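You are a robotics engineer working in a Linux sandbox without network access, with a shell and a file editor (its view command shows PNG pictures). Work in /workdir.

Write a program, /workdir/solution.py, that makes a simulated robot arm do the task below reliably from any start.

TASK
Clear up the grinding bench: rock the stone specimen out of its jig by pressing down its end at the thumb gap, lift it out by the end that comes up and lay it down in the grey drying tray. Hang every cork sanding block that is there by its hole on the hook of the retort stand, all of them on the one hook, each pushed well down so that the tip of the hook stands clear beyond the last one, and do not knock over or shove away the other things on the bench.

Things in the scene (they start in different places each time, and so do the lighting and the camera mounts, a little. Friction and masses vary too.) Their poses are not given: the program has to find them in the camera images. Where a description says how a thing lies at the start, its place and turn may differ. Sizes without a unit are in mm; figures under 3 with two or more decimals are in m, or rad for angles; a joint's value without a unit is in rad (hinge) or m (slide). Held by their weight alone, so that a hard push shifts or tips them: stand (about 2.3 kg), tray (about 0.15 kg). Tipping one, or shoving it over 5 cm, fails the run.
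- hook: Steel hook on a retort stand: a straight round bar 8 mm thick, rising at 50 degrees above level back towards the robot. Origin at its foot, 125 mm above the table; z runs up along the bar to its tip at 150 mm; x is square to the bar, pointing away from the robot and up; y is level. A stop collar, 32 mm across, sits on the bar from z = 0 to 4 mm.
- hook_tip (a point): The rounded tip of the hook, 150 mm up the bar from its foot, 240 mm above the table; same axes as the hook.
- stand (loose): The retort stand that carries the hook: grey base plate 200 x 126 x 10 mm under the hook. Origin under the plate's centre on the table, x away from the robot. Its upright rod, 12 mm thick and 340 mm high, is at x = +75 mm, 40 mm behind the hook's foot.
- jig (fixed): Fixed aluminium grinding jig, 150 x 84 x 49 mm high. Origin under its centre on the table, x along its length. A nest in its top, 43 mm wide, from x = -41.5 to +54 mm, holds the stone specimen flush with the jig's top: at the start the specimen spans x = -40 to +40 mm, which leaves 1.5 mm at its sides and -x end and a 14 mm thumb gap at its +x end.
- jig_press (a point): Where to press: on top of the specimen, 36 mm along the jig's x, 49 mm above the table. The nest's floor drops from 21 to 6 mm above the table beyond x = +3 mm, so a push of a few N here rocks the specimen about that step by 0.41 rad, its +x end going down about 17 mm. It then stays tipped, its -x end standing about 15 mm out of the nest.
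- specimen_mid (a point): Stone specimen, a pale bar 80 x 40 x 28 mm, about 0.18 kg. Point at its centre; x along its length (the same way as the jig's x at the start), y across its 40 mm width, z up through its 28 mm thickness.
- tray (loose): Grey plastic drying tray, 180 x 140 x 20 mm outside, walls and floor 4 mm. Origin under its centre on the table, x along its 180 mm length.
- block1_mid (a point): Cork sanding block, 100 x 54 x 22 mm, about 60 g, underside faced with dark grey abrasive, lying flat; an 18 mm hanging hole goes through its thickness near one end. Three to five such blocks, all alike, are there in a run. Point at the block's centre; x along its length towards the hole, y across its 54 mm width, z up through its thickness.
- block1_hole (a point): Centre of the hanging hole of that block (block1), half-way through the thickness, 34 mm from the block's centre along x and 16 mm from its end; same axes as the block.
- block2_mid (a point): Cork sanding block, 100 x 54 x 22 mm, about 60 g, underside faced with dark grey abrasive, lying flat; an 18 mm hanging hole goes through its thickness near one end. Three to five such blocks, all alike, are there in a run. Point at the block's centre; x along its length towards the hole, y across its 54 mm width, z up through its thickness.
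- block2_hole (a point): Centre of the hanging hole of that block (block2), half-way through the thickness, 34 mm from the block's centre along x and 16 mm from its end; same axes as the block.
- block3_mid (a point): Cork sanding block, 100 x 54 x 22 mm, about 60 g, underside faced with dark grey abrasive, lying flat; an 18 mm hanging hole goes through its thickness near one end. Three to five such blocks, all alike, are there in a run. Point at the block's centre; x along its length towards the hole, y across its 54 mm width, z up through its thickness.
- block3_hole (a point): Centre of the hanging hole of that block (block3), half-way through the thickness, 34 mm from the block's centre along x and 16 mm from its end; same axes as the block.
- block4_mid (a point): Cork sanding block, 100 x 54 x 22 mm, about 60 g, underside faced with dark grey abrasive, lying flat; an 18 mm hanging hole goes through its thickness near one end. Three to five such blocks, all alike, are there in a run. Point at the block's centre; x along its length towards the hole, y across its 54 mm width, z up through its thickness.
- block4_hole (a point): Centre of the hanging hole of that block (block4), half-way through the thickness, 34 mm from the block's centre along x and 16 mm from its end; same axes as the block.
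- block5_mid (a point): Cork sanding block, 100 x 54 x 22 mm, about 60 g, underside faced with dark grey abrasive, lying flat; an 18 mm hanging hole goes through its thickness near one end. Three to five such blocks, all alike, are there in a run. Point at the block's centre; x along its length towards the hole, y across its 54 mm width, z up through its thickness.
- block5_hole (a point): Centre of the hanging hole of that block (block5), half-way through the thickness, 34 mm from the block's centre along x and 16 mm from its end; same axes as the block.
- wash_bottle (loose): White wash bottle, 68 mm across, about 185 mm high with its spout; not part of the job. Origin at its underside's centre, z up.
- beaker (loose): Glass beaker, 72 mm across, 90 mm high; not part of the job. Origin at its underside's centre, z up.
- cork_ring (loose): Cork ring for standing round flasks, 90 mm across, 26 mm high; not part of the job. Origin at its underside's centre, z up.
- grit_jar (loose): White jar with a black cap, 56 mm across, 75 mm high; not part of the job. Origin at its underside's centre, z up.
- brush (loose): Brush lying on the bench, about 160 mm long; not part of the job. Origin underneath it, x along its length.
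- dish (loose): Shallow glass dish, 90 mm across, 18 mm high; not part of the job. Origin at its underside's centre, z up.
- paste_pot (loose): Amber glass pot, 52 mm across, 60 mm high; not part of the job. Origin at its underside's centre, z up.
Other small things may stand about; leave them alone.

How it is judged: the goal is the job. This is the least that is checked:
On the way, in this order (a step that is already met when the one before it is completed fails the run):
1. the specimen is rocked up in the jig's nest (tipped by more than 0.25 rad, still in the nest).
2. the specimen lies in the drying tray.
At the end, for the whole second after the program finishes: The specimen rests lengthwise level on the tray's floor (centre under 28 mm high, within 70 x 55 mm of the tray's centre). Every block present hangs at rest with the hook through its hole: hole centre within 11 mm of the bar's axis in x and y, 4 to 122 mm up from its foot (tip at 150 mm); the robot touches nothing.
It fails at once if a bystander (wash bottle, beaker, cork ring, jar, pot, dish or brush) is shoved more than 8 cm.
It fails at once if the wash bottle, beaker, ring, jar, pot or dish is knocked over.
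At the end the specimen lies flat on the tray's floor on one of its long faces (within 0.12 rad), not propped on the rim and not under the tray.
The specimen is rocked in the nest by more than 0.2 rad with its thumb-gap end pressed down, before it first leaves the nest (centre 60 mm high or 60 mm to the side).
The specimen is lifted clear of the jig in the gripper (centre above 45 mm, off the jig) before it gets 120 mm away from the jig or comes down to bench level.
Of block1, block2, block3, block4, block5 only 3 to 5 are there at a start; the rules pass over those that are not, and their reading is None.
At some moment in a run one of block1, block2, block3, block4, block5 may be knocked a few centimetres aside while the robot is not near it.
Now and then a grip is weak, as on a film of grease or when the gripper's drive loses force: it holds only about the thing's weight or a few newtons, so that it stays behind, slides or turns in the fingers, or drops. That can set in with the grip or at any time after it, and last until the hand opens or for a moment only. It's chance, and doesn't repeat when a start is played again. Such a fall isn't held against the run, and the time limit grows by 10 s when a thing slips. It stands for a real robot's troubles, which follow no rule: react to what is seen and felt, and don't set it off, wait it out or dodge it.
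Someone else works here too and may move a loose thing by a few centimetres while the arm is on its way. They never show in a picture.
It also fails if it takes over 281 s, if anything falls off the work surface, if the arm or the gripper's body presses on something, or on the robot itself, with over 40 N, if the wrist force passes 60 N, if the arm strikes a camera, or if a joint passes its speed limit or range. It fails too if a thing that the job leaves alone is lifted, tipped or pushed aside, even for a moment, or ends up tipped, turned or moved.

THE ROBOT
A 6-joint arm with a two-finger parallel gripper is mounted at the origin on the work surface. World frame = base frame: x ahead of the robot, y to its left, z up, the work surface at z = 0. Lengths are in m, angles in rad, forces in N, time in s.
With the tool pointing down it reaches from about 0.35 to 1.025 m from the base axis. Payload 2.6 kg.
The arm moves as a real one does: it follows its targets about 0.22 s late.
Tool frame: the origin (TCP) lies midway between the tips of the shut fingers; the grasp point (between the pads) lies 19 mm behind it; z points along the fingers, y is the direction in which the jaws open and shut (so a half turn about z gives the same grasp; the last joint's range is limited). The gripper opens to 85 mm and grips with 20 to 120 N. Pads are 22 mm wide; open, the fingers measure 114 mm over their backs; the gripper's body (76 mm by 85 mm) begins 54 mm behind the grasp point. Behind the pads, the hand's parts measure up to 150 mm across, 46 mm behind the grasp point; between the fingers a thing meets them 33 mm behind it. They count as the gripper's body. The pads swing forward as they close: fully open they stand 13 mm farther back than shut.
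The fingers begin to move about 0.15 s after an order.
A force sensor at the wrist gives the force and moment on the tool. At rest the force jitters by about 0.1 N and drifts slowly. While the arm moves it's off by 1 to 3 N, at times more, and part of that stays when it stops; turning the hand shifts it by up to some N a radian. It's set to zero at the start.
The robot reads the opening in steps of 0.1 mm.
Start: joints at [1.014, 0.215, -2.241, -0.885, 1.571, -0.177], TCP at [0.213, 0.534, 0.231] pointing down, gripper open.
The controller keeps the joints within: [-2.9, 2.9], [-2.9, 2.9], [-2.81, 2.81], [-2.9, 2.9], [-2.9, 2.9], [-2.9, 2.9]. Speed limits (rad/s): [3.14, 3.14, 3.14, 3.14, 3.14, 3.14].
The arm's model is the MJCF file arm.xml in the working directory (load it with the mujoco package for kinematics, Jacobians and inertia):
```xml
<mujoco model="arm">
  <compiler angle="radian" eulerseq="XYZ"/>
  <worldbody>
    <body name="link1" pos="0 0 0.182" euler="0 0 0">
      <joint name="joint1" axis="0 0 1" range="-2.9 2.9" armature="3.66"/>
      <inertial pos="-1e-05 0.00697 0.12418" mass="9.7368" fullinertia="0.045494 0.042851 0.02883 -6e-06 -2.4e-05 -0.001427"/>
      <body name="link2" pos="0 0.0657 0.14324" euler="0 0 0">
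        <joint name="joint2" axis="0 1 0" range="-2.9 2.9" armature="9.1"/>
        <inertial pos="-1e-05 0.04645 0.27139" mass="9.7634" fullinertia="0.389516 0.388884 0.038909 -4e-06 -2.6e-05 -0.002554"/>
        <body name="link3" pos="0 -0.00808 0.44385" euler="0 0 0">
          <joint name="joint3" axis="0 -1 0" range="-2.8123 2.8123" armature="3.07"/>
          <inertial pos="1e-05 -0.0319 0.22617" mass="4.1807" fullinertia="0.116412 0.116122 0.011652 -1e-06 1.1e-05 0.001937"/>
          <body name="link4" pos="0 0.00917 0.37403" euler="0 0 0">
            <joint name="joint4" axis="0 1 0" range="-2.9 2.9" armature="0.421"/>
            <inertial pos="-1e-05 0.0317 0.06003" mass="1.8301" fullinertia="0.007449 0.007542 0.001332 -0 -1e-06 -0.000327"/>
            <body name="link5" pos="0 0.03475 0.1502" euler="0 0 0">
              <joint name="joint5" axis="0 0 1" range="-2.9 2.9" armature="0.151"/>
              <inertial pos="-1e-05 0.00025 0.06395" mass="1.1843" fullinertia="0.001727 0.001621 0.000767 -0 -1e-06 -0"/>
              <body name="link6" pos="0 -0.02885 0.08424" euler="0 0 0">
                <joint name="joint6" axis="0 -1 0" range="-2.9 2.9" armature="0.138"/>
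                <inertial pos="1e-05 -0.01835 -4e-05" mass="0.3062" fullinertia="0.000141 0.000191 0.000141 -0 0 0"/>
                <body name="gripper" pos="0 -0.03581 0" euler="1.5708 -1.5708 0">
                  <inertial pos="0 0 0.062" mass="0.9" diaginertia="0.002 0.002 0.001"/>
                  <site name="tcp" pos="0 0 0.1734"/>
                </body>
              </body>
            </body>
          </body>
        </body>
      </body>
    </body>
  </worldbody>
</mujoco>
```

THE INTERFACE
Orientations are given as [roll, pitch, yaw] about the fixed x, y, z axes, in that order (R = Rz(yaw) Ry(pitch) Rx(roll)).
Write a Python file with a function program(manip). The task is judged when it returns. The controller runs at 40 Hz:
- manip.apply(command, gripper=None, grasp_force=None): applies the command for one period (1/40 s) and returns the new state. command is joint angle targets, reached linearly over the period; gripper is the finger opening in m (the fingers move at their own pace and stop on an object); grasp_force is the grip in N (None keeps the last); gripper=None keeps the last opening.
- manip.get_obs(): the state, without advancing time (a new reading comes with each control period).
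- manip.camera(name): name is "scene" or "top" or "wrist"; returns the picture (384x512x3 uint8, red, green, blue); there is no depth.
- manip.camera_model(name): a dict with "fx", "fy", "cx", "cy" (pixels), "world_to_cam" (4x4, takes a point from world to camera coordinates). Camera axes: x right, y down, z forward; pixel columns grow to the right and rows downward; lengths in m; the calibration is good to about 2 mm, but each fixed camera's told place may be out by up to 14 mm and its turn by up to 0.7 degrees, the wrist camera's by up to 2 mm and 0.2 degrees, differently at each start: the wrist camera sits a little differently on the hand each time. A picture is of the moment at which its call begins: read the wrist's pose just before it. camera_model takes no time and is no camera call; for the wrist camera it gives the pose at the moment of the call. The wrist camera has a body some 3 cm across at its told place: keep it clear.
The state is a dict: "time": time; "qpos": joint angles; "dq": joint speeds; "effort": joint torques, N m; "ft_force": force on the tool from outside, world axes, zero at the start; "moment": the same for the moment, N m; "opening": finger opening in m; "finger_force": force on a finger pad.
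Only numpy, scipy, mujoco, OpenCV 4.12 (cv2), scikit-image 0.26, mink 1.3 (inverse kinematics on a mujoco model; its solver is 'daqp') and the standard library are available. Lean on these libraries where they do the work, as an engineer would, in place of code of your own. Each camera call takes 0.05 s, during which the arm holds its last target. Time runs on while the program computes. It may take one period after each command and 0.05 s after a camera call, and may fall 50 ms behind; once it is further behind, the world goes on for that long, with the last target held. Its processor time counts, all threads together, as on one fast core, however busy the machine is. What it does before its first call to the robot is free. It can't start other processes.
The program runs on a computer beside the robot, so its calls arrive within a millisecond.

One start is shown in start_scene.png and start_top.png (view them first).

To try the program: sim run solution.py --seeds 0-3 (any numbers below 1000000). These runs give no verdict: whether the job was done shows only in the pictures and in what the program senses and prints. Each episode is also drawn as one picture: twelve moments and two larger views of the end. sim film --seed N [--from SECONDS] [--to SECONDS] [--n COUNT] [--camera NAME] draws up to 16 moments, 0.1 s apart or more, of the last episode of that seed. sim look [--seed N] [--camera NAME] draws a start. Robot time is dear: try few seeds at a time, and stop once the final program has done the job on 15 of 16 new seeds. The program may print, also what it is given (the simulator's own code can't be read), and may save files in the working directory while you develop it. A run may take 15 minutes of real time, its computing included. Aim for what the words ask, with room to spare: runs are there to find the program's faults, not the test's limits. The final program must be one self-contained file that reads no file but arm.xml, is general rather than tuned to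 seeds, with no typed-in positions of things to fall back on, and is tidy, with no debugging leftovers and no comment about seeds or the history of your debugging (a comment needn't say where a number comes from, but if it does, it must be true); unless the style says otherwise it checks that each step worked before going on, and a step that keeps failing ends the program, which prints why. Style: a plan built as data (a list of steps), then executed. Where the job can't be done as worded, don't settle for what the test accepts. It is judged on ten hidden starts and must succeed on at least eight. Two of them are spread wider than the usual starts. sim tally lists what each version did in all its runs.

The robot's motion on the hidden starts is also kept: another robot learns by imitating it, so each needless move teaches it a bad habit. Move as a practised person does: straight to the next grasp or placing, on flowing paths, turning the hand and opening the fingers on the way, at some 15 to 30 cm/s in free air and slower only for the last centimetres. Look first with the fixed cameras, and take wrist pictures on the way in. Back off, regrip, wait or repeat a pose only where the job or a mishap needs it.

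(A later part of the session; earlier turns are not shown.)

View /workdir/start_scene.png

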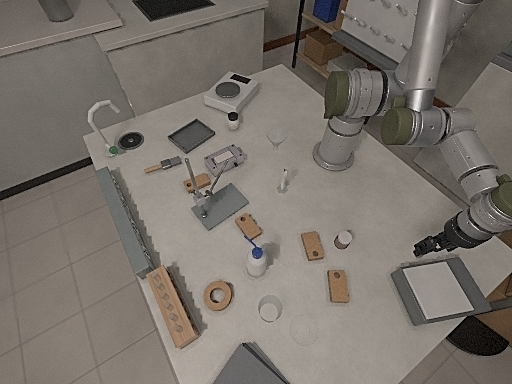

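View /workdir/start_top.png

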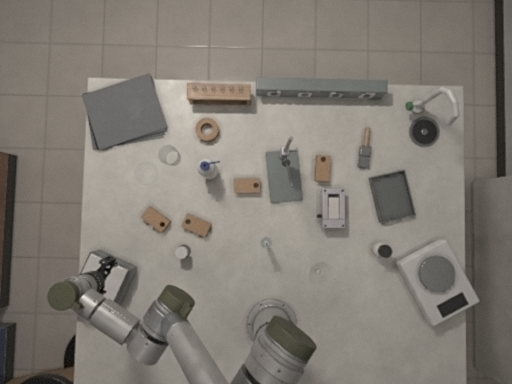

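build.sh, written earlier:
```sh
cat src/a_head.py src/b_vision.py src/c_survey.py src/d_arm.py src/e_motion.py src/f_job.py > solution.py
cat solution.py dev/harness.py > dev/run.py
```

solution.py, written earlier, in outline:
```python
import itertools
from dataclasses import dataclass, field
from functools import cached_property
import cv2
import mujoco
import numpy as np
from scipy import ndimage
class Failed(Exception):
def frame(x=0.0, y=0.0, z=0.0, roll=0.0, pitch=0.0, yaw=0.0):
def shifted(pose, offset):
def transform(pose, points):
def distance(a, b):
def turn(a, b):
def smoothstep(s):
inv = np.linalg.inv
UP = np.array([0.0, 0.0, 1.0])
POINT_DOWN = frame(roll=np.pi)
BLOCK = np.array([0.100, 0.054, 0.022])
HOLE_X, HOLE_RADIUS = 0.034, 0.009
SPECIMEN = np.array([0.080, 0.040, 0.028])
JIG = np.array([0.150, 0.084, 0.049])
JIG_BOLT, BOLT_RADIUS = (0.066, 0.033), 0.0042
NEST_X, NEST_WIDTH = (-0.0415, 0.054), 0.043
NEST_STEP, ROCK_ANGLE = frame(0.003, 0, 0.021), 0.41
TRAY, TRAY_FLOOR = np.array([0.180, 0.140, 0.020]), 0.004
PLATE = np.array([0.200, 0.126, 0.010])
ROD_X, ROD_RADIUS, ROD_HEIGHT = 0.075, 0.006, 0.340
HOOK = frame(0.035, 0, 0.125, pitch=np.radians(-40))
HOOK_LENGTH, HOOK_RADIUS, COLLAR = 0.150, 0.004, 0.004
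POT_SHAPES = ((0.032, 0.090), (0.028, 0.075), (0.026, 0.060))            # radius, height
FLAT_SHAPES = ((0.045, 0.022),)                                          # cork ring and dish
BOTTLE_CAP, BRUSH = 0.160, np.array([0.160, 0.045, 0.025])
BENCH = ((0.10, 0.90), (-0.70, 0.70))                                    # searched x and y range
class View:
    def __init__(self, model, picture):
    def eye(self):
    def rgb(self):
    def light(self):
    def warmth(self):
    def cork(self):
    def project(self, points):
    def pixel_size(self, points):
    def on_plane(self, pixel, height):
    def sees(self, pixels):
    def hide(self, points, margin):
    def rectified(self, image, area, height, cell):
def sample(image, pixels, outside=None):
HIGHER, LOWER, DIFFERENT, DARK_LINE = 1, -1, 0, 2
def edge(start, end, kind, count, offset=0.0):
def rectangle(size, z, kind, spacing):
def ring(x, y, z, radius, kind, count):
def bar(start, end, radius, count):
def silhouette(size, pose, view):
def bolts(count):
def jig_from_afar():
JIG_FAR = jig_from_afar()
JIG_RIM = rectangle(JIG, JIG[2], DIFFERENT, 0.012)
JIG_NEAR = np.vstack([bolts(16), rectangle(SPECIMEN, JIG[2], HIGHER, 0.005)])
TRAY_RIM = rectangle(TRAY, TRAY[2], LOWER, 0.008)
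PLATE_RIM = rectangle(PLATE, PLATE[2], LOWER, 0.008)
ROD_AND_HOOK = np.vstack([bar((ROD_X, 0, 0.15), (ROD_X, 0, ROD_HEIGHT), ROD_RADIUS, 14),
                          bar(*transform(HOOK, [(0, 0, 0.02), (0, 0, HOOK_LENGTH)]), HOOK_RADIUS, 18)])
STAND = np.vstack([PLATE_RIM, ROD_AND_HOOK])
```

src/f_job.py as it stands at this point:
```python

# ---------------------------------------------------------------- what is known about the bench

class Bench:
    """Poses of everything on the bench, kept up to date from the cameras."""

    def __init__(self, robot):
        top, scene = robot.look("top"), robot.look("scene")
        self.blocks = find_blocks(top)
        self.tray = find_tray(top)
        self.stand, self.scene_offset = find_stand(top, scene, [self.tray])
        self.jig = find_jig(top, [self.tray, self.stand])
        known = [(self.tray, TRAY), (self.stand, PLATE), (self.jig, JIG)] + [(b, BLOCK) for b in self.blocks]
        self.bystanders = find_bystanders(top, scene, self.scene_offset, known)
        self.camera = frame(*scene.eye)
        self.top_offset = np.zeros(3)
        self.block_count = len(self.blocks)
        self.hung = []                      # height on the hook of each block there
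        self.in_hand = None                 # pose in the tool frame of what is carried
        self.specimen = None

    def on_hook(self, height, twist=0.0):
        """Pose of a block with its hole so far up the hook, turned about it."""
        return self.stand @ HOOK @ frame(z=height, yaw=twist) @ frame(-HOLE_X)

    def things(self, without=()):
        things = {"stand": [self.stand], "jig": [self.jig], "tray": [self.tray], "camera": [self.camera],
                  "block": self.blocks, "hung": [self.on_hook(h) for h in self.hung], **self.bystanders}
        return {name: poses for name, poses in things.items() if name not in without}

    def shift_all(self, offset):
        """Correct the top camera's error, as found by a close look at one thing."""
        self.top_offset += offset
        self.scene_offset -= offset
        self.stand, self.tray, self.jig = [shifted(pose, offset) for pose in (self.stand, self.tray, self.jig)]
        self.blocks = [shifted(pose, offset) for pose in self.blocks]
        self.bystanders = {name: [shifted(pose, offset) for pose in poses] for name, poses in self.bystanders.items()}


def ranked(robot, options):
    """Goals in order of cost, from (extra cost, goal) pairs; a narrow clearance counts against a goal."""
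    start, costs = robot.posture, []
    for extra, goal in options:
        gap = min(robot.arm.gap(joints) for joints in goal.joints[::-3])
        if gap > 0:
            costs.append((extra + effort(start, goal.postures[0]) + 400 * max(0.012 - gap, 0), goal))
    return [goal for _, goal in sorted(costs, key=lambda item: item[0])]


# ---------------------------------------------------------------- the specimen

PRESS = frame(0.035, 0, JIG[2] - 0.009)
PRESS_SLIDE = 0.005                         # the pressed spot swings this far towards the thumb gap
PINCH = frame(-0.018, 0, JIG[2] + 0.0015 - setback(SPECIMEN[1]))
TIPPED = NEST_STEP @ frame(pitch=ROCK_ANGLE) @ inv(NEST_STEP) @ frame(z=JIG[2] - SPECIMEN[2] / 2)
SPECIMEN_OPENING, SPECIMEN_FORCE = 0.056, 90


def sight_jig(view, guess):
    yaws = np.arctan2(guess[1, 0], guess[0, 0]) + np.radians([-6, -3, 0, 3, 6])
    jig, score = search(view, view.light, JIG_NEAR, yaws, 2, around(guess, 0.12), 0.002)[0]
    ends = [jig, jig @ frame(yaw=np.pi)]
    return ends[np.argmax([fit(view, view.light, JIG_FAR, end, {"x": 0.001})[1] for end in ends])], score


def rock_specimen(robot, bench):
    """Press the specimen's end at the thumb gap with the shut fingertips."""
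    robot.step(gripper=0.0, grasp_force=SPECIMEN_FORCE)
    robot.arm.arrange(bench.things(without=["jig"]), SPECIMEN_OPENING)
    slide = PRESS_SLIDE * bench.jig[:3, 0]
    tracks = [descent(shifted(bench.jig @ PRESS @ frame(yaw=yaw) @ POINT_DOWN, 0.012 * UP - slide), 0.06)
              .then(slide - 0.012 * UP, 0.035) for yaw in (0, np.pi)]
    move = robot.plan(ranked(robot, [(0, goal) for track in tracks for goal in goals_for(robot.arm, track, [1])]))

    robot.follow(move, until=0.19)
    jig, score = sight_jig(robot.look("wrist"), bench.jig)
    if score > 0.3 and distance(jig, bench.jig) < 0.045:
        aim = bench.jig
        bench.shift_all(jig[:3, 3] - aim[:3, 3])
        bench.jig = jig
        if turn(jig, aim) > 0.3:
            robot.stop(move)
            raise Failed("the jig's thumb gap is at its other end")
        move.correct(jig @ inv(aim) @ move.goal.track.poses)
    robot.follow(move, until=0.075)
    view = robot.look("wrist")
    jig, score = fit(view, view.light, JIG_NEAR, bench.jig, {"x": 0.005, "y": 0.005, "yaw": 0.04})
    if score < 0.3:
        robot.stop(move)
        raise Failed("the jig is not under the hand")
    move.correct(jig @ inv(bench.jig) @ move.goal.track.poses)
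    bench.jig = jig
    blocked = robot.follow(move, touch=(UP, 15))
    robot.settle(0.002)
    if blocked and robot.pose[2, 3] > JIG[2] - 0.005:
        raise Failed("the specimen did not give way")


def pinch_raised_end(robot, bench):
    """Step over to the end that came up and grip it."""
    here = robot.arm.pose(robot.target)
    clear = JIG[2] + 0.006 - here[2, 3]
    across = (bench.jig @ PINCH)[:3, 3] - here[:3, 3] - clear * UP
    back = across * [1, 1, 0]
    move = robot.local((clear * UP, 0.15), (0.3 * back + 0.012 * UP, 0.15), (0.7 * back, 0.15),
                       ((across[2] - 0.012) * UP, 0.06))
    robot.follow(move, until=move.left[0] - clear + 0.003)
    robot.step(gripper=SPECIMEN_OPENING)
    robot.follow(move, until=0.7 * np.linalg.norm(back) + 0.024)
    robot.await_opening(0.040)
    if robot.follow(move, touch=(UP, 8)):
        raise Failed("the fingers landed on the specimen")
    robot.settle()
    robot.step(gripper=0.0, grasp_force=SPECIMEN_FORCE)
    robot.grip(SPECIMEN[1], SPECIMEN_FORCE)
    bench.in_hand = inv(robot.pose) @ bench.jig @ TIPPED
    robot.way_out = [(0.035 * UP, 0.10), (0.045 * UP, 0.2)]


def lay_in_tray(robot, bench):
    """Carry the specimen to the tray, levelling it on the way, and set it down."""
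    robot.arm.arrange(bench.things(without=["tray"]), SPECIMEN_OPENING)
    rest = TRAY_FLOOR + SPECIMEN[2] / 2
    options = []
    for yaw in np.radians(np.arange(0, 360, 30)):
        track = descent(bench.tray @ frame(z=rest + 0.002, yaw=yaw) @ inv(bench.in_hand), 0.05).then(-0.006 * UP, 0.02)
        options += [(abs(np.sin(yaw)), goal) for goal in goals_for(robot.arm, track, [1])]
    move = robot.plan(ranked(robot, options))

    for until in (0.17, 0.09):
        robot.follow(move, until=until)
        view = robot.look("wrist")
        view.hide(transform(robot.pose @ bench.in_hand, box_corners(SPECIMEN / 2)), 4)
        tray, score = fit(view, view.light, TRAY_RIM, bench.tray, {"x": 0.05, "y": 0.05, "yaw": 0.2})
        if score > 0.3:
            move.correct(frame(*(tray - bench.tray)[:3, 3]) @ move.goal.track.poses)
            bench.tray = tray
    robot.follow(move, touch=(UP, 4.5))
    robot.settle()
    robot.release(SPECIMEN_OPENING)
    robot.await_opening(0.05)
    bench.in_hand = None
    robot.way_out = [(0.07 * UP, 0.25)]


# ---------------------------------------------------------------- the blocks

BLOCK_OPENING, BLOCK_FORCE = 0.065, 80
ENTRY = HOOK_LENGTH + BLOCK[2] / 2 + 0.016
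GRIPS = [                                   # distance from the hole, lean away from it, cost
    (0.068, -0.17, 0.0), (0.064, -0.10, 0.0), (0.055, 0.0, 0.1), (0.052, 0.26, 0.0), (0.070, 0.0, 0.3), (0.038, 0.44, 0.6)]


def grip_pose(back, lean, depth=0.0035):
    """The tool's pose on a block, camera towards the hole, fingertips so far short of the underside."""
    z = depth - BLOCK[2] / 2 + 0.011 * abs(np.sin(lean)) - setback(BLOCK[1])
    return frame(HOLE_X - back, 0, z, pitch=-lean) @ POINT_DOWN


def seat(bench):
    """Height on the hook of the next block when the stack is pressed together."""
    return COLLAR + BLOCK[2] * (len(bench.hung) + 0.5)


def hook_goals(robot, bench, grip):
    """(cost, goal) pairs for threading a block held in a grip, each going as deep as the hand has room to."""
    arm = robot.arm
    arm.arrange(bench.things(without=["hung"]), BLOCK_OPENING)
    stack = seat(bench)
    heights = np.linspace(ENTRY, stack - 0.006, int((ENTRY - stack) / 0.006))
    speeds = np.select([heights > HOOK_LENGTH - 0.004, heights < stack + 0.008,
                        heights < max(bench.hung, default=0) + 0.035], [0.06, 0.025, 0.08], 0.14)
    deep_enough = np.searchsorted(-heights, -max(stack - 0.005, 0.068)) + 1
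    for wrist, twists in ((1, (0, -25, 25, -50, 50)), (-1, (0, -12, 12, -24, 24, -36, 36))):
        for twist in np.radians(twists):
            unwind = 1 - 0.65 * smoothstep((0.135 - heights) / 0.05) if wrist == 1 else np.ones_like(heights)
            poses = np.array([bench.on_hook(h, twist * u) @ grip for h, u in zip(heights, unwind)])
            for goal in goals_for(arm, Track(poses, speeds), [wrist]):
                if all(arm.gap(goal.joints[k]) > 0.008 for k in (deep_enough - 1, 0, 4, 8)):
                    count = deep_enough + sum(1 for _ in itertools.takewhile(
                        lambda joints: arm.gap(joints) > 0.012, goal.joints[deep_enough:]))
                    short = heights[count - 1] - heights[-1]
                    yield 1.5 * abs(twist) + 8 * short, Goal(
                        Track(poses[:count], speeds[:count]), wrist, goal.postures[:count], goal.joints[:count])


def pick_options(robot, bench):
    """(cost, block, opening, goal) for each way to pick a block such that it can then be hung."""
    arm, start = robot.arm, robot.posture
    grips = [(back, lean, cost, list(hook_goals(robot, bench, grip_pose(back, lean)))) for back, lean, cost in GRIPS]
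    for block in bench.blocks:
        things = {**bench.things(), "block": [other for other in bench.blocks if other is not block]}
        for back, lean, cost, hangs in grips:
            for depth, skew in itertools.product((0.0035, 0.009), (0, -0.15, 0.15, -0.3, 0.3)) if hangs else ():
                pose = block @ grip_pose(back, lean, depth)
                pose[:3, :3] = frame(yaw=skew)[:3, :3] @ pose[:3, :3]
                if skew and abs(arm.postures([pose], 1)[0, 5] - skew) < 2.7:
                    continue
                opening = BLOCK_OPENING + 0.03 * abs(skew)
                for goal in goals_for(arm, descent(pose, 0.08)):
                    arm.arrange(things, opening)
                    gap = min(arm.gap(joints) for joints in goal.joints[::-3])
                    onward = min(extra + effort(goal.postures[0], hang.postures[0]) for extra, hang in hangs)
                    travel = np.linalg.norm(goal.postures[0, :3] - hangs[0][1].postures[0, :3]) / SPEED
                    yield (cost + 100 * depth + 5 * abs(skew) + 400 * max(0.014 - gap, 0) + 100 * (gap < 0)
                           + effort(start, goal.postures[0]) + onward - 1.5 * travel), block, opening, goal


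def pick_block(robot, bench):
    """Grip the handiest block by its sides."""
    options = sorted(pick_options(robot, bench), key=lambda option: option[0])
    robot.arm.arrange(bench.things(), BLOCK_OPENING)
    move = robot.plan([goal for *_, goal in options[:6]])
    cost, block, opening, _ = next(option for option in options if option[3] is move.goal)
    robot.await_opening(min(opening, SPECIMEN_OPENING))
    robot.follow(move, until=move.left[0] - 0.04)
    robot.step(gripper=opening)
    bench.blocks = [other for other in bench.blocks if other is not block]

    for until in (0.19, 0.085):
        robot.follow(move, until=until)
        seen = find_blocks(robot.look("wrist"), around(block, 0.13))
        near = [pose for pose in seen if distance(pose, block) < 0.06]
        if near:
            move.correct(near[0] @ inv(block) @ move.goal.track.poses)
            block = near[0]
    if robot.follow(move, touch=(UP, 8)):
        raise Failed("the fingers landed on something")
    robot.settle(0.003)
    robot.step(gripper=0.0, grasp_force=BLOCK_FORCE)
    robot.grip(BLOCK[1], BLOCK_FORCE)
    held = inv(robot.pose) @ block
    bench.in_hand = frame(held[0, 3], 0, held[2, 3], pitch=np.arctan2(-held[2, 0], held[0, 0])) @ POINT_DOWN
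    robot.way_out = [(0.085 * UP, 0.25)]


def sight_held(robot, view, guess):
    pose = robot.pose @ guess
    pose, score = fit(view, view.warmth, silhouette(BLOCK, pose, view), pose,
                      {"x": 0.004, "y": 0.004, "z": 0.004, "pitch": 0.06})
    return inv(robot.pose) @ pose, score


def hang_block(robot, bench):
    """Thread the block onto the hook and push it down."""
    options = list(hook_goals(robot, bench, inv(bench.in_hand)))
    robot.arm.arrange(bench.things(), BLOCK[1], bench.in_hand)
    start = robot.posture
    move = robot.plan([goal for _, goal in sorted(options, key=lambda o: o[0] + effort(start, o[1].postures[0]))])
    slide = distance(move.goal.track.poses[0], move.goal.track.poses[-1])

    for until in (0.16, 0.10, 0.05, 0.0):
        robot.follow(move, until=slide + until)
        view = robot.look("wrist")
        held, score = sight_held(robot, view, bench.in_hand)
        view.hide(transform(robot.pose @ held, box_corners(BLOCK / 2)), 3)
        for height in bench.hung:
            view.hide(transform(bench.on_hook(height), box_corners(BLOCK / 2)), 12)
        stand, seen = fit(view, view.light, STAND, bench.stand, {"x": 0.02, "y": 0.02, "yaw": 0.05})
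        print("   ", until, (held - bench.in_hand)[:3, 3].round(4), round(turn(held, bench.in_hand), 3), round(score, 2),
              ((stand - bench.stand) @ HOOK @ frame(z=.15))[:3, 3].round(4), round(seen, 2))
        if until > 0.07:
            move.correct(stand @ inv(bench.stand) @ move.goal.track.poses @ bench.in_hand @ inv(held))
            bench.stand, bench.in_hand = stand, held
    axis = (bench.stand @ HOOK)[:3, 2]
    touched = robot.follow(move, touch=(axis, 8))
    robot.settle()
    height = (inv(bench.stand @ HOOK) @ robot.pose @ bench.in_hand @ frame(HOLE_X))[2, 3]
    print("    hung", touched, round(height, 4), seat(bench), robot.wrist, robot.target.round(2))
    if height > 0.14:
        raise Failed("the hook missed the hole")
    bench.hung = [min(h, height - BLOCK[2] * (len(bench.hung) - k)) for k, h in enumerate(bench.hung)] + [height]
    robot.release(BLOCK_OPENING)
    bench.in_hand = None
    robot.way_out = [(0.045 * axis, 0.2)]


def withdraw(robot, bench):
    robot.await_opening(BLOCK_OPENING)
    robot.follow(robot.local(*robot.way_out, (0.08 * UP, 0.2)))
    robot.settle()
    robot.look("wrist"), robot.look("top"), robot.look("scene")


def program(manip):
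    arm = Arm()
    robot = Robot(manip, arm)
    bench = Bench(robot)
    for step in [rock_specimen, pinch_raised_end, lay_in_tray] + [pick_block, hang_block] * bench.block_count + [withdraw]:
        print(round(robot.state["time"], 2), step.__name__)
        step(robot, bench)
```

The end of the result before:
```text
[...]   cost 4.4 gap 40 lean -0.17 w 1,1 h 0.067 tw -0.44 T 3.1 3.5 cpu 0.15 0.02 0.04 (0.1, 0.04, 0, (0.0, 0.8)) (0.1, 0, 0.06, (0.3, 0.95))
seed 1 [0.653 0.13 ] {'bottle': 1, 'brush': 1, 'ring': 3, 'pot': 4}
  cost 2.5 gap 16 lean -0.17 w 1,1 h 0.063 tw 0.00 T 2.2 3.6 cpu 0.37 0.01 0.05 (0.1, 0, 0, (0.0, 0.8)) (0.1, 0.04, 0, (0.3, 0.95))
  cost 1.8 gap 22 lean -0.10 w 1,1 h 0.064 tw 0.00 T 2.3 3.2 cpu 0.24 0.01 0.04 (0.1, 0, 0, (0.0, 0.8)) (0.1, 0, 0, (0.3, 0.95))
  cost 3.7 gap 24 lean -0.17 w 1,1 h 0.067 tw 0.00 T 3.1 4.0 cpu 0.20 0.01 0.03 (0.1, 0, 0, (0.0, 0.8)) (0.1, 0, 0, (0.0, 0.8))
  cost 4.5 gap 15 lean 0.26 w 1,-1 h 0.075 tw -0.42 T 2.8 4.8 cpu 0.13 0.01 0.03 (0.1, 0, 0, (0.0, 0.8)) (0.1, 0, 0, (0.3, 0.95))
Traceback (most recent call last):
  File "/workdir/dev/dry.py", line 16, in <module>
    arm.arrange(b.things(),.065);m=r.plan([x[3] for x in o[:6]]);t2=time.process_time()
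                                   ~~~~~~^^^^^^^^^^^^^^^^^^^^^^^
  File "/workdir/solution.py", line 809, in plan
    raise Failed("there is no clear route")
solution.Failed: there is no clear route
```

```bash
cd /workdir; export OMP_NUM_THREADS=1 OPENBLAS_NUM_THREADS=1; cat >> dev/dry.py <<'E'
E
python - <<'E'
s=open('dev/dry.py').read()
s=s.replace("arm=Arm()","""arm=Arm()
import solution,collections
names={g:n for n,sl in arm.things.items() for p in sl for g in p};names.update({g:'finger' for g in arm.fingers});names[arm.camera]='cam';names[arm.load]='load'
def who(j):
    g=arm.gap(j)
    if not arm.data.ncon: return None
    c=arm.data.contact.geom[np.argmin(arm.data.contact.dist)];return tuple(names.get(x,arm.model.body(arm.model.geom_bodyid[x]).name) for x in c),round(g,3)
_cs=solution.choose_shape
def cs(arm,wo,wi):
    r=_cs(arm,wo,wi)
    if r is None:
        print('   NOROUTE',wo[-1],wi[0],[who(j) for j in arm.joints(np.array([wo[-1],wi[0]]))])
        C=collections.Counter()
        for sh in SHAPES:
            J=arm.joints(bridge(wo,wi,sh))
            if J is None: C['reach']+=1;continue
            k=np.argmin([arm.gap(j) for j in J]);C[(who(J[k])or[0])[0],k//5]+=1
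        print('     ',C.most_common(5))
    return r
solution.choose_shape=cs
""")
open('dev/dry.py','w').write(s)
E
python dev/dry.py 1 2 2>&1 | cut -c1-260
```

```text
[[ 0.3  0.2 -1.5  0.4 -0.9  1.2]]
seed 1 [0.653 0.13 ] {'bottle': 1, 'brush': 1, 'ring': 3, 'pot': 4}
  cost 2.5 gap 16 lean -0.17 w 1,1 h 0.063 tw 0.00 T 2.2 3.6 cpu 0.32 0.00 0.04 (0.1, 0, 0, (0.0, 0.8)) (0.1, 0.04, 0, (0.3, 0.95))
  cost 1.8 gap 22 lean -0.10 w 1,1 h 0.064 tw 0.00 T 2.3 3.2 cpu 0.26 0.01 0.04 (0.1, 0, 0, (0.0, 0.8)) (0.1, 0, 0, (0.3, 0.95))
  cost 3.7 gap 24 lean -0.17 w 1,1 h 0.067 tw 0.00 T 3.1 4.0 cpu 0.22 0.01 0.03 (0.1, 0, 0, (0.0, 0.8)) (0.1, 0, 0, (0.0, 0.8))
  cost 4.5 gap 15 lean 0.26 w 1,-1 h 0.075 tw -0.42 T 2.8 4.8 cpu 0.16 0.01 0.03 (0.1, 0, 0, (0.0, 0.8)) (0.1, 0, 0, (0.3, 0.95))
Traceback (most recent call last):
  File "/workdir/dev/dry.py", line 36, in <module>
    arm.arrange(b.things(),.065);m=r.plan([x[3] for x in o[:6]]);t2=time.process_time()
                                   ~~~~~~^^^^^^^^^^^^^^^^^^^^^^^
  File "/workdir/solution.py", line 809, in plan
    raise Failed("there is no clear route")
solution.Failed: there is no clear route
```

```bash
cd /workdir; export OMP_NUM_THREADS=1 OPENBLAS_NUM_THREADS=1
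sed -i 's/\[0, 5\] - skew) < 2.7/[0, 5] + skew) < 2.75/; s/(0, -0.15, 0.15, -0.3, 0.3)/(0, -0.16, 0.16, -0.32, 0.32)/; s/yield 1.5 \* abs(twist) + 8 \* short, Goal/yield 1.5 * abs(twist) + 4 * short + 2.5 * (wrist < 0), Goal/' src/f_job.py; sh dev/build.sh; python dev/dry.py 0 24 2>&1 | cut -c1-200
```

```text
[[ 0.3  0.2 -1.5  0.4 -0.9  1.2]]
seed 0 [0.618 0.002] {'bottle': 1, 'brush': 0, 'ring': 3, 'pot': 5}
  cost 2.7 gap 18 lean -0.17 w 1,1 h 0.063 tw -0.44 T 2.5 3.2 cpu 0.16 0.00 0.03 (0.1, 0, 0, (0.0, 0.8)) (0.04, 0.04, 0, (0.0, 0.8))
  cost 4.2 gap 35 lean -0.17 w 1,1 h 0.064 tw -0.44 T 3.4 4.2 cpu 0.19 0.01 0.06 (0.1, 0, 0, (0.0, 0.55)) (0.04, 0.08, 0, (0.0, 0.55))
  cost 7.0 gap -108 lean 0.00 w 1,-1 h 0.053 tw -0.21 T 2.2 5.3 cpu 0.15 0.02 0.06 (0.1, 0, 0, (0.0, 0.8)) (0.04, 0.08, -0.06, (0.0, 0.55))
seed 1 [0.653 0.13 ] {'bottle': 1, 'brush': 1, 'ring': 3, 'pot': 4}
  cost 2.3 gap 16 lean -0.17 w 1,1 h 0.063 tw 0.00 T 2.2 3.6 cpu 0.43 0.00 0.05 (0.1, 0, 0, (0.0, 0.8)) (0.1, 0.04, 0, (0.3, 0.95))
  cost 1.7 gap 22 lean -0.10 w 1,1 h 0.064 tw 0.00 T 2.3 3.2 cpu 0.34 0.01 0.04 (0.1, 0, 0, (0.0, 0.8)) (0.1, 0, 0, (0.3, 0.95))
  cost 3.6 gap 24 lean -0.17 w 1,1 h 0.067 tw 0.00 T 3.1 4.0 cpu 0.26 0.01 0.03 (0.1, 0, 0, (0.0, 0.8)) (0.1, 0, 0, (0.0, 0.8))
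  cost 4.9 gap 23 lean -0.17 w 1,1 h 0.075 tw 0.00 T 2.9 3.9 cpu 0.16 0.01 0.03 (0.1, 0, 0, (0.3, 0.95)) (0.1, 0, 0, (0.0, 0.8))
  cost 7.0 gap 15 lean 0.26 w 1,-1 h 0.097 tw -0.42 T 2.8 4.4 cpu 0.12 0.01 0.03 (0.1, 0, 0, (0.0, 0.8)) (0.1, 0, 0, (0.0, 0.8))
seed 2 [ 0.575 -0.053] {'bottle': 1, 'brush': 0, 'ring': 3, 'pot': 5}
  cost 7.1 gap 30 lean 0.26 w 1,-1 h 0.036 tw -0.42 T 2.6 4.3 cpu 0.23 0.00 0.03 (0.1, 0, 0, (0.0, 0.8)) (0.1, 0, 0, (0.0, 0.8))
  cost 8.0 gap 28 lean 0.26 w 1,-1 h 0.031 tw -0.42 T 3.5 5.3 cpu 0.21 0.01 0.03 (0.1, 0.04, 0, (0.0, 0.8)) (0.1, 0, 0, (0.3, 0.95))
  cost 7.9 gap 40 lean -0.17 w 1,-1 h 0.067 tw -0.42 T 3.4 4.3 cpu 0.16 0.02 0.02 (0.1, 0.04, 0, (0.3, 0.95)) (0.1, 0, 0, (0.3, 0.95))
  cost 12.0 gap 6 lean -0.17 w 1,-1 h 0.075 tw 0.21 T 4.5 5.4 cpu 0.13 0.29 0.14 (0.1, 0.08, -0.06, (0.0, 0.55)) (0.1, 0.2, -0.06, (0.3, 0.95))
seed 3 [ 0.605 -0.139] {'bottle': 1, 'brush': 1, 'ring': 3, 'pot': 5}
   NOROUTE [ 0.335  0.264  0.086  1.67   1.561 -0.102] [ 0.49  -0.171  0.215  1.074  1.938 -1.08 ] [(('block', 'load'), 0.04), (('stand', 'load'), np.float64(0.016))]
      [('reach', 150)]
  cost 2.1 gap 28 lean -0.10 w 1,1 h 0.063 tw 0.87 T 2.4 4.6 cpu 0.35 0.00 0.16 (0.1, 0, 0, (0.0, 0.8)) (0.1, 0.13, 0.06, (0.3, 0.95))
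  cost 2.2 gap 38 lean -0.10 w 1,1 h 0.064 tw 0.44 T 2.6 3.4 cpu 0.34 0.02 0.05 (0.1, 0.04, 0, (0.0, 0.8)) (0.04, 0.08, 0.06, (0.0, 0.8))
  cost 4.7 gap 32 lean -0.17 w 1,1 h 0.067 tw 0.44 T 3.7 4.5 cpu 0.29 0.01 0.05 (0.1, 0, 0, (0.0, 0.55)) (0.04, 0.13, 0.06, (0.0, 0.8))
   NOROUTE [ 0.608 -0.333  0.091  1.482  1.617  2.665] [ 0.487 -0.172  0.22   1.076  1.941 -1.086] [(('jig', 'load'), np.float64(0.036)), (('stand', 'load'), np.float64(0.016))]
      [('reach', 150)]
  cost 8.8 gap 6 lean -0.10 w 1,1 h 0.075 tw 0.87 T 3.4 4.9 cpu 0.18 0.03 0.11 (0.1, 0, -0.06, (0.0, 0.8)) (0.1, 0, 0, (0.0, 0.8))
   NOROUTE [ 0.375  0.391  0.086  1.479  1.53  -2.722] [ 0.49  -0.171  0.216  1.074  1.938 -1.079] [(('pot', 'finger'), np.float64(0.014)), (('stand', 'load'), np.float64(0.016))]
      [('reach', 150)]
  cost 116.6 gap -16 lean -0.10 w 1,1 h 0.097 tw 0.87 T 4.0 5.6 cpu 0.15 0.04 0.16 (0.1, 0.13, 0, (0.0, 0.55)) (0.1, 0.2, 0.06, (0.3, 0.95))
seed 4 [ 0.663 -0.012] {'bottle': 1, 'brush': 0, 'ring': 3, 'pot': 3}
  cost 2.4 gap 13 lean -0.17 w 1,1 h 0.063 tw 0.00 T 2.5 3.6 cpu 0.30 0.00 0.04 (0.1, 0, 0, (0.0, 0.8)) (0.1, 0, 0, (0.0, 0.8))
  cost 1.5 gap 29 lean -0.10 w 1,1 h 0.064 tw 0.00 T 2.3 3.2 cpu 0.27 0.01 0.04 (0.1, 0, 0, (0.0, 0.8)) (0.1, 0, 0, (0.3, 0.95))
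  cost 2.8 gap 40 lean -0.17 w 1,1 h 0.067 tw 0.00 T 2.9 3.7 cpu 0.23 0.02 0.04 (0.1, 0, -0.06, (0.0, 0.8)) (0.1, 0, 0, (0.0, 0.8))
  cost 4.1 gap 10 lean -0.10 w 1,1 h 0.075 tw 0.00 T 2.7 3.8 cpu 0.17 0.01 0.04 (0.1, 0, 0, (0.0, 0.8)) (0.1, 0, 0, (0.0, 0.8))
  cost 110.2 gap -5 lean -0.17 w 1,1 h 0.097 tw 0.00 T 3.2 4.0 cpu 0.12 0.01 0.04 (0.1, 0, 0, (0.0, 0.55)) (0.1, 0, 0.06, (0.3, 0.95))
seed 5 [0.59  0.111] {'bottle': 1, 'brush': 0, 'ring': 3, 'pot': 3}
  cost 6.7 gap 24 lean 0.26 w -1,-1 h 0.036 tw -0.21 T 3.4 3.2 cpu 0.30 0.01 0.03 (0.1, 0, 0, (0.3, 0.95)) (0.1, 0, 0, (0.0, 0.8))
  cost 7.2 gap 40 lean 0.26 w 1,-1 h 0.031 tw -0.21 T 3.4 5.2 cpu 0.26 0.06 0.04 (0.1, 0.04, -0.12, (0.0, 0.8)) (0.1, 0, -0.06, (0.3, 0.95))
  cost 7.4 gap 23 lean -0.17 w 1,-1 h 0.067 tw -0.21 T 3.2 4.4 cpu 0.21 0.01 0.03 (0.1, 0.04, 0, (0.0, 0.8)) (0.1, 0, 0, (0.3, 0.95))
  cost 9.4 gap 20 lean -0.10 w 1,-1 h 0.075 tw 0.42 T 5.2 5.0 cpu 0.15 0.06 0.04 (0.1, 0, -0.12, (0.0, 0.55)) (0.1, 0.04, -0.06, (0.3, 0.95))
seed 6 [0.657 0.088] {'bottle': 1, 'brush': 0, 'ring': 2, 'pot': 4}
  cost 3.7 gap 26 lean -0.17 w 1,1 h 0.063 tw -0.00 T 2.7 3.4 cpu 0.25 0.00 0.04 (0.1, 0, 0, (0.0, 0.8)) (0.1, 0, 0, (0.0, 0.8))
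  cost 3.2 gap 35 lean -0.17 w 1,1 h 0.064 tw 0.00 T 2.8 3.5 cpu 0.19 0.01 0.04 (0.1, 0, 0, (0.0, 0.8)) (0.1, 0, 0, (0.0, 0.8))
  cost 3.5 gap 25 lean -0.17 w 1,1 h 0.067 tw 0.00 T 3.0 3.9 cpu 0.16 0.01 0.04 (0.1, 0, 0, (0.0, 0.8)) (0.1, 0, 0, (0.0, 0.8))
seed 7 [0.639 0.037] {'bottle': 1, 'brush': 0, 'ring': 3, 'pot': 5}
  cost 4.0 gap 40 lean -0.17 w 1,1 h 0.063 tw -0.00 T 4.0 3.5 cpu 0.37 0.00 0.04 (0.1, 0, 0, (0.0, 0.8)) (0.1, 0.04, 0, (0.3, 0.95))
  cost 3.3 gap -100 lean -0.17 w 1,1 h 0.064 tw -0.00 T 2.9 3.6 cpu 0.33 0.03 0.09 (0.1, 0.04, 0, (0.0, 0.8)) (0.1, 0.08, 0.06, (0.0, 0.8))
  cost 3.5 gap 23 lean -0.17 w 1,1 h 0.067 tw -0.00 T 3.0 4.1 cpu 0.28 0.01 0.04 (0.1, 0, 0, (0.0, 0.8)) (0.1, 0, 0, (0.3, 0.95))
  cost 5.6 gap 6 lean -0.17 w 1,1 h 0.075 tw -0.00 T 3.1 4.0 cpu 0.13 0.01 0.05 (0.1, 0, 0, (0.0, 0.55)) (0.04, 0.08, 0.06, (0.0, 0.8))
  cost 10.6 gap 5 lean 0.00 w 1,-1 h 0.097 tw -0.42 T 2.7 4.2 cpu 0.11 0.01 0.03 (0.1, 0, 0, (0.0, 0.8)) (0.04, 0.04, 0, (0.0, 0.8))
seed 8 [ 0.644 -0.018] {'bottle': 1, 'brush': 0, 'ring': 2, 'pot': 4}
  cost 2.5 gap 40 lean -0.17 w 1,1 h 0.063 tw 0.00 T 2.9 3.0 cpu 0.18 0.00 0.03 (0.1, 0, 0, (0.0, 0.8)) (0.04, 0, 0, (0.3, 0.95))
  cost 1.7 gap 40 lean -0.10 w 1,1 h 0.064 tw 0.00 T 2.4 3.0 cpu 0.15 0.01 0.04 (0.1, 0, 0, (0.0, 0.8)) (0.1, 0, 0.06, (0.0, 0.8))
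  cost 3.1 gap 40 lean -0.17 w 1,1 h 0.067 tw -0.00 T 2.9 3.6 cpu 0.15 0.01 0.04 (0.1, 0, 0, (0.0, 0.8)) (0.04, 0.04, 0, (0.0, 0.8))
seed 9 [0.697 0.013] {'bottle': 1, 'brush': 0, 'ring': 3, 'pot': 5}
  cost 1.9 gap 36 lean -0.17 w 1,1 h 0.063 tw -0.00 T 2.2 3.8 cpu 0.23 0.00 0.03 (0.1, 0, 0, (0.0, 0.8)) (0.1, 0, 0, (0.0, 0.8))
  cost 2.4 gap 30 lean -0.17 w 1,1 h 0.064 tw -0.00 T 2.5 3.4 cpu 0.19 0.02 0.04 (0.1, 0, -0.06, (0.0, 0.8)) (0.1, 0, 0, (0.3, 0.95))
  cost 2.8 gap 40 lean -0.17 w 1,1 h 0.067 tw 0.00 T 2.6 3.5 cpu 0.14 0.01 0.03 (0.1, 0, 0, (0.0, 0.8)) (0.1, 0, 0, (0.0, 0.8))
  cost 1.9 gap -121 lean -0.10 w 1,1 h 0.075 tw -0.00 T 2.4 3.5 cpu 0.11 0.03 0.04 (0.1, 0, -0.06, (0.0, 0.8)) (0.04, 0, 0, (0.0, 0.55))
seed 10 [0.586 0.08 ] {'bottle': 1, 'brush': 0, 'ring': 3, 'pot': 5}
  cost 7.0 gap 19 lean 0.26 w 1,-1 h 0.036 tw 0.42 T 2.4 4.5 cpu 0.20 0.00 0.03 (0.1, 0, 0, (0.0, 0.8)) (0.1, 0, 0, (0.3, 0.95))
  cost 8.3 gap 26 lean 0.00 w 1,-1 h 0.058 tw 0.42 T 3.6 4.6 cpu 0.16 0.08 0.05 (0.1, 0.08, -0.12, (0.0, 0.8)) (0.1, 0.08, -0.06, (0.3, 0.95))
  cost 8.3 gap -108 lean -0.10 w 1,-1 h 0.067 tw -0.21 T 3.4 4.2 cpu 0.14 0.04 0.03 (0.1, 0.04, -0.06, (0.0, 0.8)) (0.1, 0, 0, (0.0, 0.8))
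seed 11 [ 0.629 -0.009] {'bottle': 1, 'brush': 0, 'ring': 3, 'pot': 5}
   NOROUTE [0.372 0.461 0.087 1.521 1.734 1.867] [ 0.505  0.003  0.21   1.046  1.635 -0.111] [(('pot', 'finger'), 0.04), (('stand', 'load'), np.float64(0.016))]
      [('reach', 150)]
  cost 2.5 gap 26 lean -0.17 w 1,1 h 0.063 tw -0.44 T 2.5 3.9 cpu 0.26 0.00 0.15 (0.1, 0, 0, (0.0, 0.8)) (0.04, 0.08, 0.06, (0.0, 0.8))
   NOROUTE [ 0.613 -0.183  0.087  1.718  1.485 -0.526] [ 0.505  0.003  0.21   1.046  1.635 -0.111] [(('tray', 'load'), 0.04), (('stand', 'load'), np.float64(0.016))]
      [('reach', 150)]
  cost 1.6 gap 32 lean -0.17 w 1,1 h 0.064 tw -0.44 T 2.7 3.5 cpu 0.22 0.03 0.15 (0.1, 0, -0.06, (0.0, 0.8)) (0.04, 0.08, 0, (0.0, 0.8))
   NOROUTE [0.606 0.217 0.087 1.516 1.732 1.902] [ 0.505  0.003  0.21   1.046  1.635 -0.111] [(('bottle', 'gripper'), 0.04), (('stand', 'load'), np.float64(0.016))]
      [('reach', 150)]
  cost 2.7 gap 20 lean -0.17 w 1,1 h 0.067 tw -0.44 T 2.6 3.4 cpu 0.18 0.01 0.14 (0.1, 0, 0, (0.0, 0.8)) (0.04, 0.04, 0, (0.0, 0.8))
   NOROUTE [0.491 0.146 0.087 1.46  1.7   2.281] [ 0.505  0.003  0.21   1.046  1.635 -0.111] [(('hung', 'finger'), 0.04), (('stand', 'load'), np.float64(0.016))]
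      [('reach', 150)]
  cost 3.0 gap 35 lean -0.17 w 1,1 h 0.075 tw -0.44 T 2.7 3.9 cpu 0.10 0.01 0.13 (0.1, 0, 0, (0.0, 0.8)) (0.1, 0.04, 0.06, (0.0, 0.55))
seed 12 [0.644 0.123] {'bottle': 1, 'brush': 0, 'ring': 3, 'pot': 3}
  cost 2.4 gap 33 lean -0.17 w 1,1 h 0.063 tw 0.00 T 2.4 3.0 cpu 0.23 0.00 0.04 (0.1, 0, 0, (0.0, 0.8)) (0.1, 0, 0, (0.0, 0.8))
  cost 1.4 gap 39 lean -0.10 w 1,1 h 0.064 tw 0.00 T 2.4 3.1 cpu 0.19 0.02 0.04 (0.1, 0, 0, (0.3, 0.95)) (0.1, 0, 0, (0.0, 0.8))
  cost 1.9 gap 40 lean -0.17 w 1,1 h 0.067 tw 0.00 T 2.9 3.8 cpu 0.14 0.03 0.04 (0.1, 0, -0.06, (0.0, 0.8)) (0.1, 0, 0, (0.0, 0.8))
seed 13 [0.625 0.167] {'bottle': 1, 'brush': 0, 'ring': 3, 'pot': 5}
  cost 2.7 gap 27 lean -0.10 w 1,1 h 0.063 tw 0.00 T 3.2 3.1 cpu 0.24 0.00 0.04 (0.1, 0, 0, (0.0, 0.8)) (0.1, 0, 0, (0.3, 0.95))
  cost 3.4 gap 40 lean -0.17 w 1,1 h 0.064 tw -0.00 T 3.0 3.8 cpu 0.21 0.01 0.04 (0.1, 0, 0, (0.0, 0.8)) (0.1, 0, 0, (0.0, 0.8))
  cost 5.3 gap 5 lean -0.17 w 1,1 h 0.067 tw -0.00 T 2.5 3.3 cpu 0.17 0.01 0.04 (0.1, 0, 0, (0.0, 0.8)) (0.1, 0, 0, (0.0, 0.8))
  cost 149.7 gap -108 lean -0.10 w 1,1 h 0.075 tw -0.00 T 2.3 3.3 cpu 0.12 0.02 0.05 (0.1, 0, 0, (0.3, 0.95)) (0.04, 0, 0, (0.0, 0.8))
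seed 14 [0.626 0.081] {'bottle': 1, 'brush': 1, 'ring': 3, 'pot': 4}
  cost 3.3 gap 26 lean -0.17 w 1,1 h 0.063 tw 0.44 T 2.9 3.2 cpu 0.25 0.00 0.06 (0.1, 0, 0, (0.0, 0.8)) (0.04, 0.08, 0.06, (0.0, 0.8))
   NOROUTE [ 0.398 -0.052  0.087  1.74   1.55  -0.121] [0.503 0.089 0.214 1.066 1.794 0.168] [(('jig', 'load'), 0.04), (('stand', 'load'), np.float64(0.016))]
      [('reach', 150)]
  cost 2.3 gap 30 lean -0.17 w 1,1 h 0.064 tw 0.44 T 2.5 3.2 cpu 0.21 0.01 0.12 (0.1, 0, 0, (0.0, 0.8)) (0.04, 0.04, 0.06, (0.0, 0.8))
   NOROUTE [ 0.651 -0.293  0.087  1.439  1.678  2.461] [0.503 0.089 0.214 1.066 1.794 0.168] [(('jig', 'load'), 0.04), (('stand', 'load'), np.float64(0.016))]
      [('reach', 150)]
  cost 4.2 gap 30 lean -0.17 w 1,1 h 0.067 tw 0.44 T 3.2 4.2 cpu 0.16 0.01 0.12 (0.1, 0, 0, (0.0, 0.8)) (0.04, 0.04, 0, (0.0, 0.8))
  cost 5.1 gap 11 lean -0.17 w 1,1 h 0.075 tw 0.44 T 2.9 3.9 cpu 0.15 0.01 0.04 (0.1, 0, 0, (0.0, 0.8)) (0.04, 0.04, 0.06, (0.0, 0.8))
   NOROUTE [0.464 0.36  0.087 1.736 1.61  0.232] [0.503 0.089 0.214 1.066 1.794 0.168] [(('cam', 'bottle'), np.float64(0.017)), (('stand', 'load'), np.float64(0.016))]
      [('reach', 150)]
  cost 5.1 gap 7 lean -0.17 w 1,1 h 0.097 tw 0.44 T 2.9 4.4 cpu 0.14 0.02 0.19 (0.1, 0, 0, (0.0, 0.8)) (0.04, 0.2, 0.06, (0.0, 0.8))
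seed 15 [0.605 0.057] {'bottle': 1, 'brush': 0, 'ring': 3, 'pot': 5}
  cost 6.7 gap 26 lean -0.10 w 1,-1 h 0.063 tw -0.21 T 2.5 4.1 cpu 0.36 0.00 0.03 (0.1, 0, 0, (0.0, 0.8)) (0.1, 0, 0, (0.3, 0.95))
  cost 8.0 gap 40 lean 0.00 w 1,-1 h 0.058 tw -0.21 T 4.2 4.8 cpu 0.33 0.08 0.05 (0.1, 0.04, -0.12, (0.0, 0.55)) (0.1, 0.04, -0.06, (0.3, 0.95))
  cost 8.7 gap 19 lean 0.00 w 1,-1 h 0.060 tw 0.42 T 3.5 4.7 cpu 0.23 0.04 0.04 (0.1, 0.04, -0.06, (0.0, 0.8)) (0.1, 0.04, 0, (0.3, 0.95))
  cost 7.6 gap 29 lean 0.26 w 1,-1 h 0.075 tw 0.42 T 3.2 4.4 cpu 0.17 0.01 0.03 (0.1, 0, 0, (0.0, 0.8)) (0.1, 0, 0, (0.3, 0.95))
  cost 8.2 gap 40 lean 0.26 w 1,-1 h 0.097 tw 0.42 T 3.4 4.5 cpu 0.11 0.01 0.02 (0.1, 0, 0, (0.0, 0.8)) (0.1, 0, 0, (0.3, 0.95))
seed 16 [0.599 0.003] {'bottle': 1, 'brush': 0, 'ring': 3, 'pot': 5}
  cost 6.7 gap 27 lean 0.26 w 1,-1 h 0.036 tw -0.42 T 2.4 4.4 cpu 0.23 0.00 0.03 (0.1, 0, 0, (0.0, 0.8)) (0.1, 0, 0, (0.0, 0.8))
  cost 7.5 gap 14 lean 0.26 w -1,-1 h 0.031 tw 0.21 T 4.0 4.5 cpu 0.23 0.01 0.03 (0.1, 0, 0, (0.0, 0.8)) (0.1, 0, 0, (0.0, 0.8))
  cost 8.7 gap -105 lean 0.00 w 1,-1 h 0.060 tw -0.42 T 3.6 4.4 cpu 0.19 0.06 0.04 (0.1, 0.08, -0.06, (0.3, 0.95)) (0.04, 0, 0, (0.0, 0.8))
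  cost 9.0 gap 12 lean 0.00 w 1,-1 h 0.075 tw -0.42 T 3.7 5.0 cpu 0.13 0.08 0.08 (0.1, 0.04, -0.12, (0.0, 0.8)) (0.1, 0.08, -0.06, (0.3, 0.95))
seed 17 [0.529 0.048] {'bottle': 1, 'brush': 0, 'ring': 3, 'pot': 4}
  cost 7.8 gap 14 lean 0.26 w 1,-1 h 0.029 tw 0.42 T 2.7 4.7 cpu 0.30 0.00 0.17 (0.1, 0, 0, (0.0, 0.8)) (0.04, 0.04, -0.06, (0.3, 0.95))
  cost 6.9 gap 24 lean -0.17 w -1,-1 h 0.064 tw -0.42 T 3.2 3.5 cpu 0.27 0.02 0.03 (0.04, 0, -0.06, (0.3, 0.95)) (0.1, 0, 0, (0.0, 0.8))
  cost 8.9 gap 29 lean -0.10 w 1,-1 h 0.067 tw 0.42 T 4.6 4.9 cpu 0.22 0.12 0.06 (0.1, 0.08, -0.12, (0.0, 0.55)) (0.1, 0.08, -0.06, (0.3, 0.95))
  cost 8.3 gap 26 lean -0.10 w 1,-1 h 0.075 tw 0.42 T 3.6 4.9 cpu 0.16 0.08 0.06 (0.1, 0.04, -0.12, (0.0, 0.8)) (0.1, 0.04, -0.06, (0.3, 0.95))
seed 18 [0.647 0.024] {'bottle': 1, 'brush': 0, 'ring': 3, 'pot': 5}
  cost 1.4 gap 40 lean -0.17 w 1,1 h 0.063 tw 0.00 T 2.3 3.6 cpu 0.38 0.00 0.04 (0.1, 0, 0, (0.0, 0.8)) (0.1, 0, 0, (0.0, 0.8))
  cost 2.9 gap 38 lean -0.17 w 1,1 h 0.064 tw 0.00 T 2.6 3.4 cpu 0.37 0.01 0.04 (0.1, 0, 0, (0.0, 0.8)) (0.1, 0, 0, (0.0, 0.8))
  cost 3.5 gap 24 lean -0.17 w 1,1 h 0.067 tw 0.00 T 3.2 4.4 cpu 0.33 0.02 0.05 (0.1, 0.04, 0, (0.0, 0.8)) (0.1, 0, -0.06, (0.3, 0.95))
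  cost 4.8 gap 25 lean -0.17 w 1,1 h 0.075 tw -0.00 T 2.9 3.9 cpu 0.22 0.02 0.05 (0.1, 0, 0, (0.3, 0.95)) (0.04, 0, 0, (0.0, 0.8))
  cost 5.5 gap 5 lean -0.17 w 1,1 h 0.097 tw -0.00 T 3.0 3.8 cpu 0.12 0.01 0.04 (0.1, 0, 0, (0.0, 0.8)) (0.04, 0.04, 0, (0.3, 0.95))
seed 19 [0.681 0.12 ] {'bottle': 1, 'brush': 0, 'ring': 2, 'pot': 5}
  cost 2.6 gap 40 lean -0.17 w 1,1 h 0.063 tw 0.00 T 2.4 3.2 cpu 0.30 0.00 0.04 (0.1, 0, 0, (0.0, 0.8)) (0.1, 0, 0, (0.0, 0.8))
  cost 1.7 gap 33 lean -0.10 w 1,1 h 0.064 tw -0.00 T 2.3 3.0 cpu 0.26 0.01 0.03 (0.1, 0, 0, (0.3, 0.95)) (0.1, 0, 0, (0.0, 0.8))
  cost 2.1 gap 40 lean -0.17 w 1,1 h 0.067 tw -0.00 T 2.9 4.0 cpu 0.21 0.01 0.03 (0.1, 0, 0, (0.3, 0.95)) (0.1, 0, 0, (0.0, 0.8))
  cost 3.5 gap 18 lean -0.17 w 1,1 h 0.075 tw -0.00 T 3.0 4.0 cpu 0.16 0.01 0.04 (0.1, 0, 0, (0.0, 0.8)) (0.1, 0, 0, (0.0, 0.8))
  cost 3.8 gap 27 lean -0.17 w 1,1 h 0.097 tw 0.00 T 3.2 4.1 cpu 0.14 0.01 0.03 (0.1, 0, 0, (0.0, 0.8)) (0.1, 0, 0, (0.0, 0.8))
seed 20 [ 0.67  -0.059] {'bottle': 1, 'brush': 0, 'ring': 3, 'pot': 5}
  cost 3.5 gap 40 lean -0.17 w 1,1 h 0.063 tw -0.00 T 2.8 3.5 cpu 0.26 0.00 0.03 (0.1, 0, 0, (0.0, 0.8)) (0.1, 0, 0, (0.3, 0.95))
  cost 2.4 gap 29 lean -0.17 w 1,1 h 0.064 tw -0.00 T 2.4 3.2 cpu 0.23 0.01 0.04 (0.1, 0, 0, (0.0, 0.8)) (0.1, 0, 0, (0.3, 0.95))
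  cost 2.4 gap 13 lean -0.17 w 1,1 h 0.067 tw -0.00 T 2.5 3.5 cpu 0.19 0.01 0.04 (0.1, 0, 0, (0.0, 0.8)) (0.1, 0, 0, (0.0, 0.8))
  cost 6.3 gap 6 lean -0.17 w 1,1 h 0.075 tw -0.00 T 3.4 4.3 cpu 0.14 0.08 0.05 (0.1, 0, -0.12, (0.0, 0.55)) (0.1, 0, -0.06, (0.3, 0.95))
seed 21 [0.689 0.052] {'bottle': 1, 'brush': 0, 'ring': 3, 'pot': 5}
  cost 1.3 gap 15 lean -0.10 w 1,1 h 0.063 tw 0.00 T 2.3 3.5 cpu 0.24 0.00 0.04 (0.1, 0, 0, (0.0, 0.8)) (0.1, 0, 0, (0.3, 0.95))
  cost 2.1 gap 40 lean -0.17 w 1,1 h 0.064 tw 0.00 T 2.4 3.0 cpu 0.19 0.03 0.04 (0.1, 0, -0.06, (0.0, 0.8)) (0.1, 0, 0, (0.0, 0.8))
  cost 2.4 gap -132 lean -0.17 w 1,1 h 0.067 tw 0.00 T 2.4 3.3 cpu 0.16 0.01 0.03 (0.1, 0, 0, (0.0, 0.8)) (0.1, 0, 0, (0.0, 0.8))
seed 22 [ 0.565 -0.115] {'bottle': 1, 'brush': 0, 'ring': 3, 'pot': 5}
  cost 6.3 gap 39 lean -0.17 w 1,-1 h 0.063 tw -0.00 T 2.5 4.5 cpu 0.30 0.00 0.03 (0.1, 0, 0, (0.0, 0.8)) (0.1, 0, 0, (0.3, 0.95))
  cost 7.9 gap 24 lean 0.26 w 1,-1 h 0.031 tw -0.00 T 3.6 5.7 cpu 0.26 0.01 0.03 (0.1, 0.04, 0, (0.0, 0.8)) (0.1, 0, 0, (0.3, 0.95))
  cost 8.1 gap 40 lean 0.26 w 1,-1 h 0.053 tw -0.00 T 3.9 5.6 cpu 0.21 0.01 0.03 (0.1, 0.04, 0, (0.0, 0.8)) (0.1, 0, 0, (0.3, 0.95))
  cost 8.6 gap 12 lean 0.00 w 1,-1 h 0.075 tw -0.00 T 3.9 5.0 cpu 0.18 0.11 0.07 (0.1, 0.13, -0.12, (0.0, 0.8)) (0.1, 0.08, -0.06, (0.3, 0.95))
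  cost 15.4 gap 1 lean -0.17 w 1,-1 h 0.097 tw -0.00 T 4.4 5.4 cpu 0.13 0.04 0.03 (0.1, 0.04, -0.06, (0.0, 0.8)) (0.1, 0, 0, (0.3, 0.95))
seed 23 [0.592 0.13 ] {'bottle': 1, 'brush': 1, 'ring': 3, 'pot': 5}
  cost 2.9 gap 40 lean -0.17 w 1,1 h 0.063 tw 0.00 T 2.7 2.8 cpu 0.21 0.00 0.03 (0.1, 0, 0, (0.0, 0.8)) (0.04, 0, 0, (0.0, 0.8))
  cost 3.2 gap 13 lean -0.17 w 1,1 h 0.064 tw 0.00 T 2.6 3.4 cpu 0.11 0.01 0.03 (0.1, 0, 0, (0.0, 0.8)) (0.04, 0, 0, (0.3, 0.95))
  cost 3.4 gap 32 lean -0.17 w 1,1 h 0.067 tw -0.00 T 3.0 4.3 cpu 0.08 0.01 0.05 (0.1, 0, 0, (0.0, 0.8)) (0.04, 0.2, 0.06, (0.0, 0.8))
```

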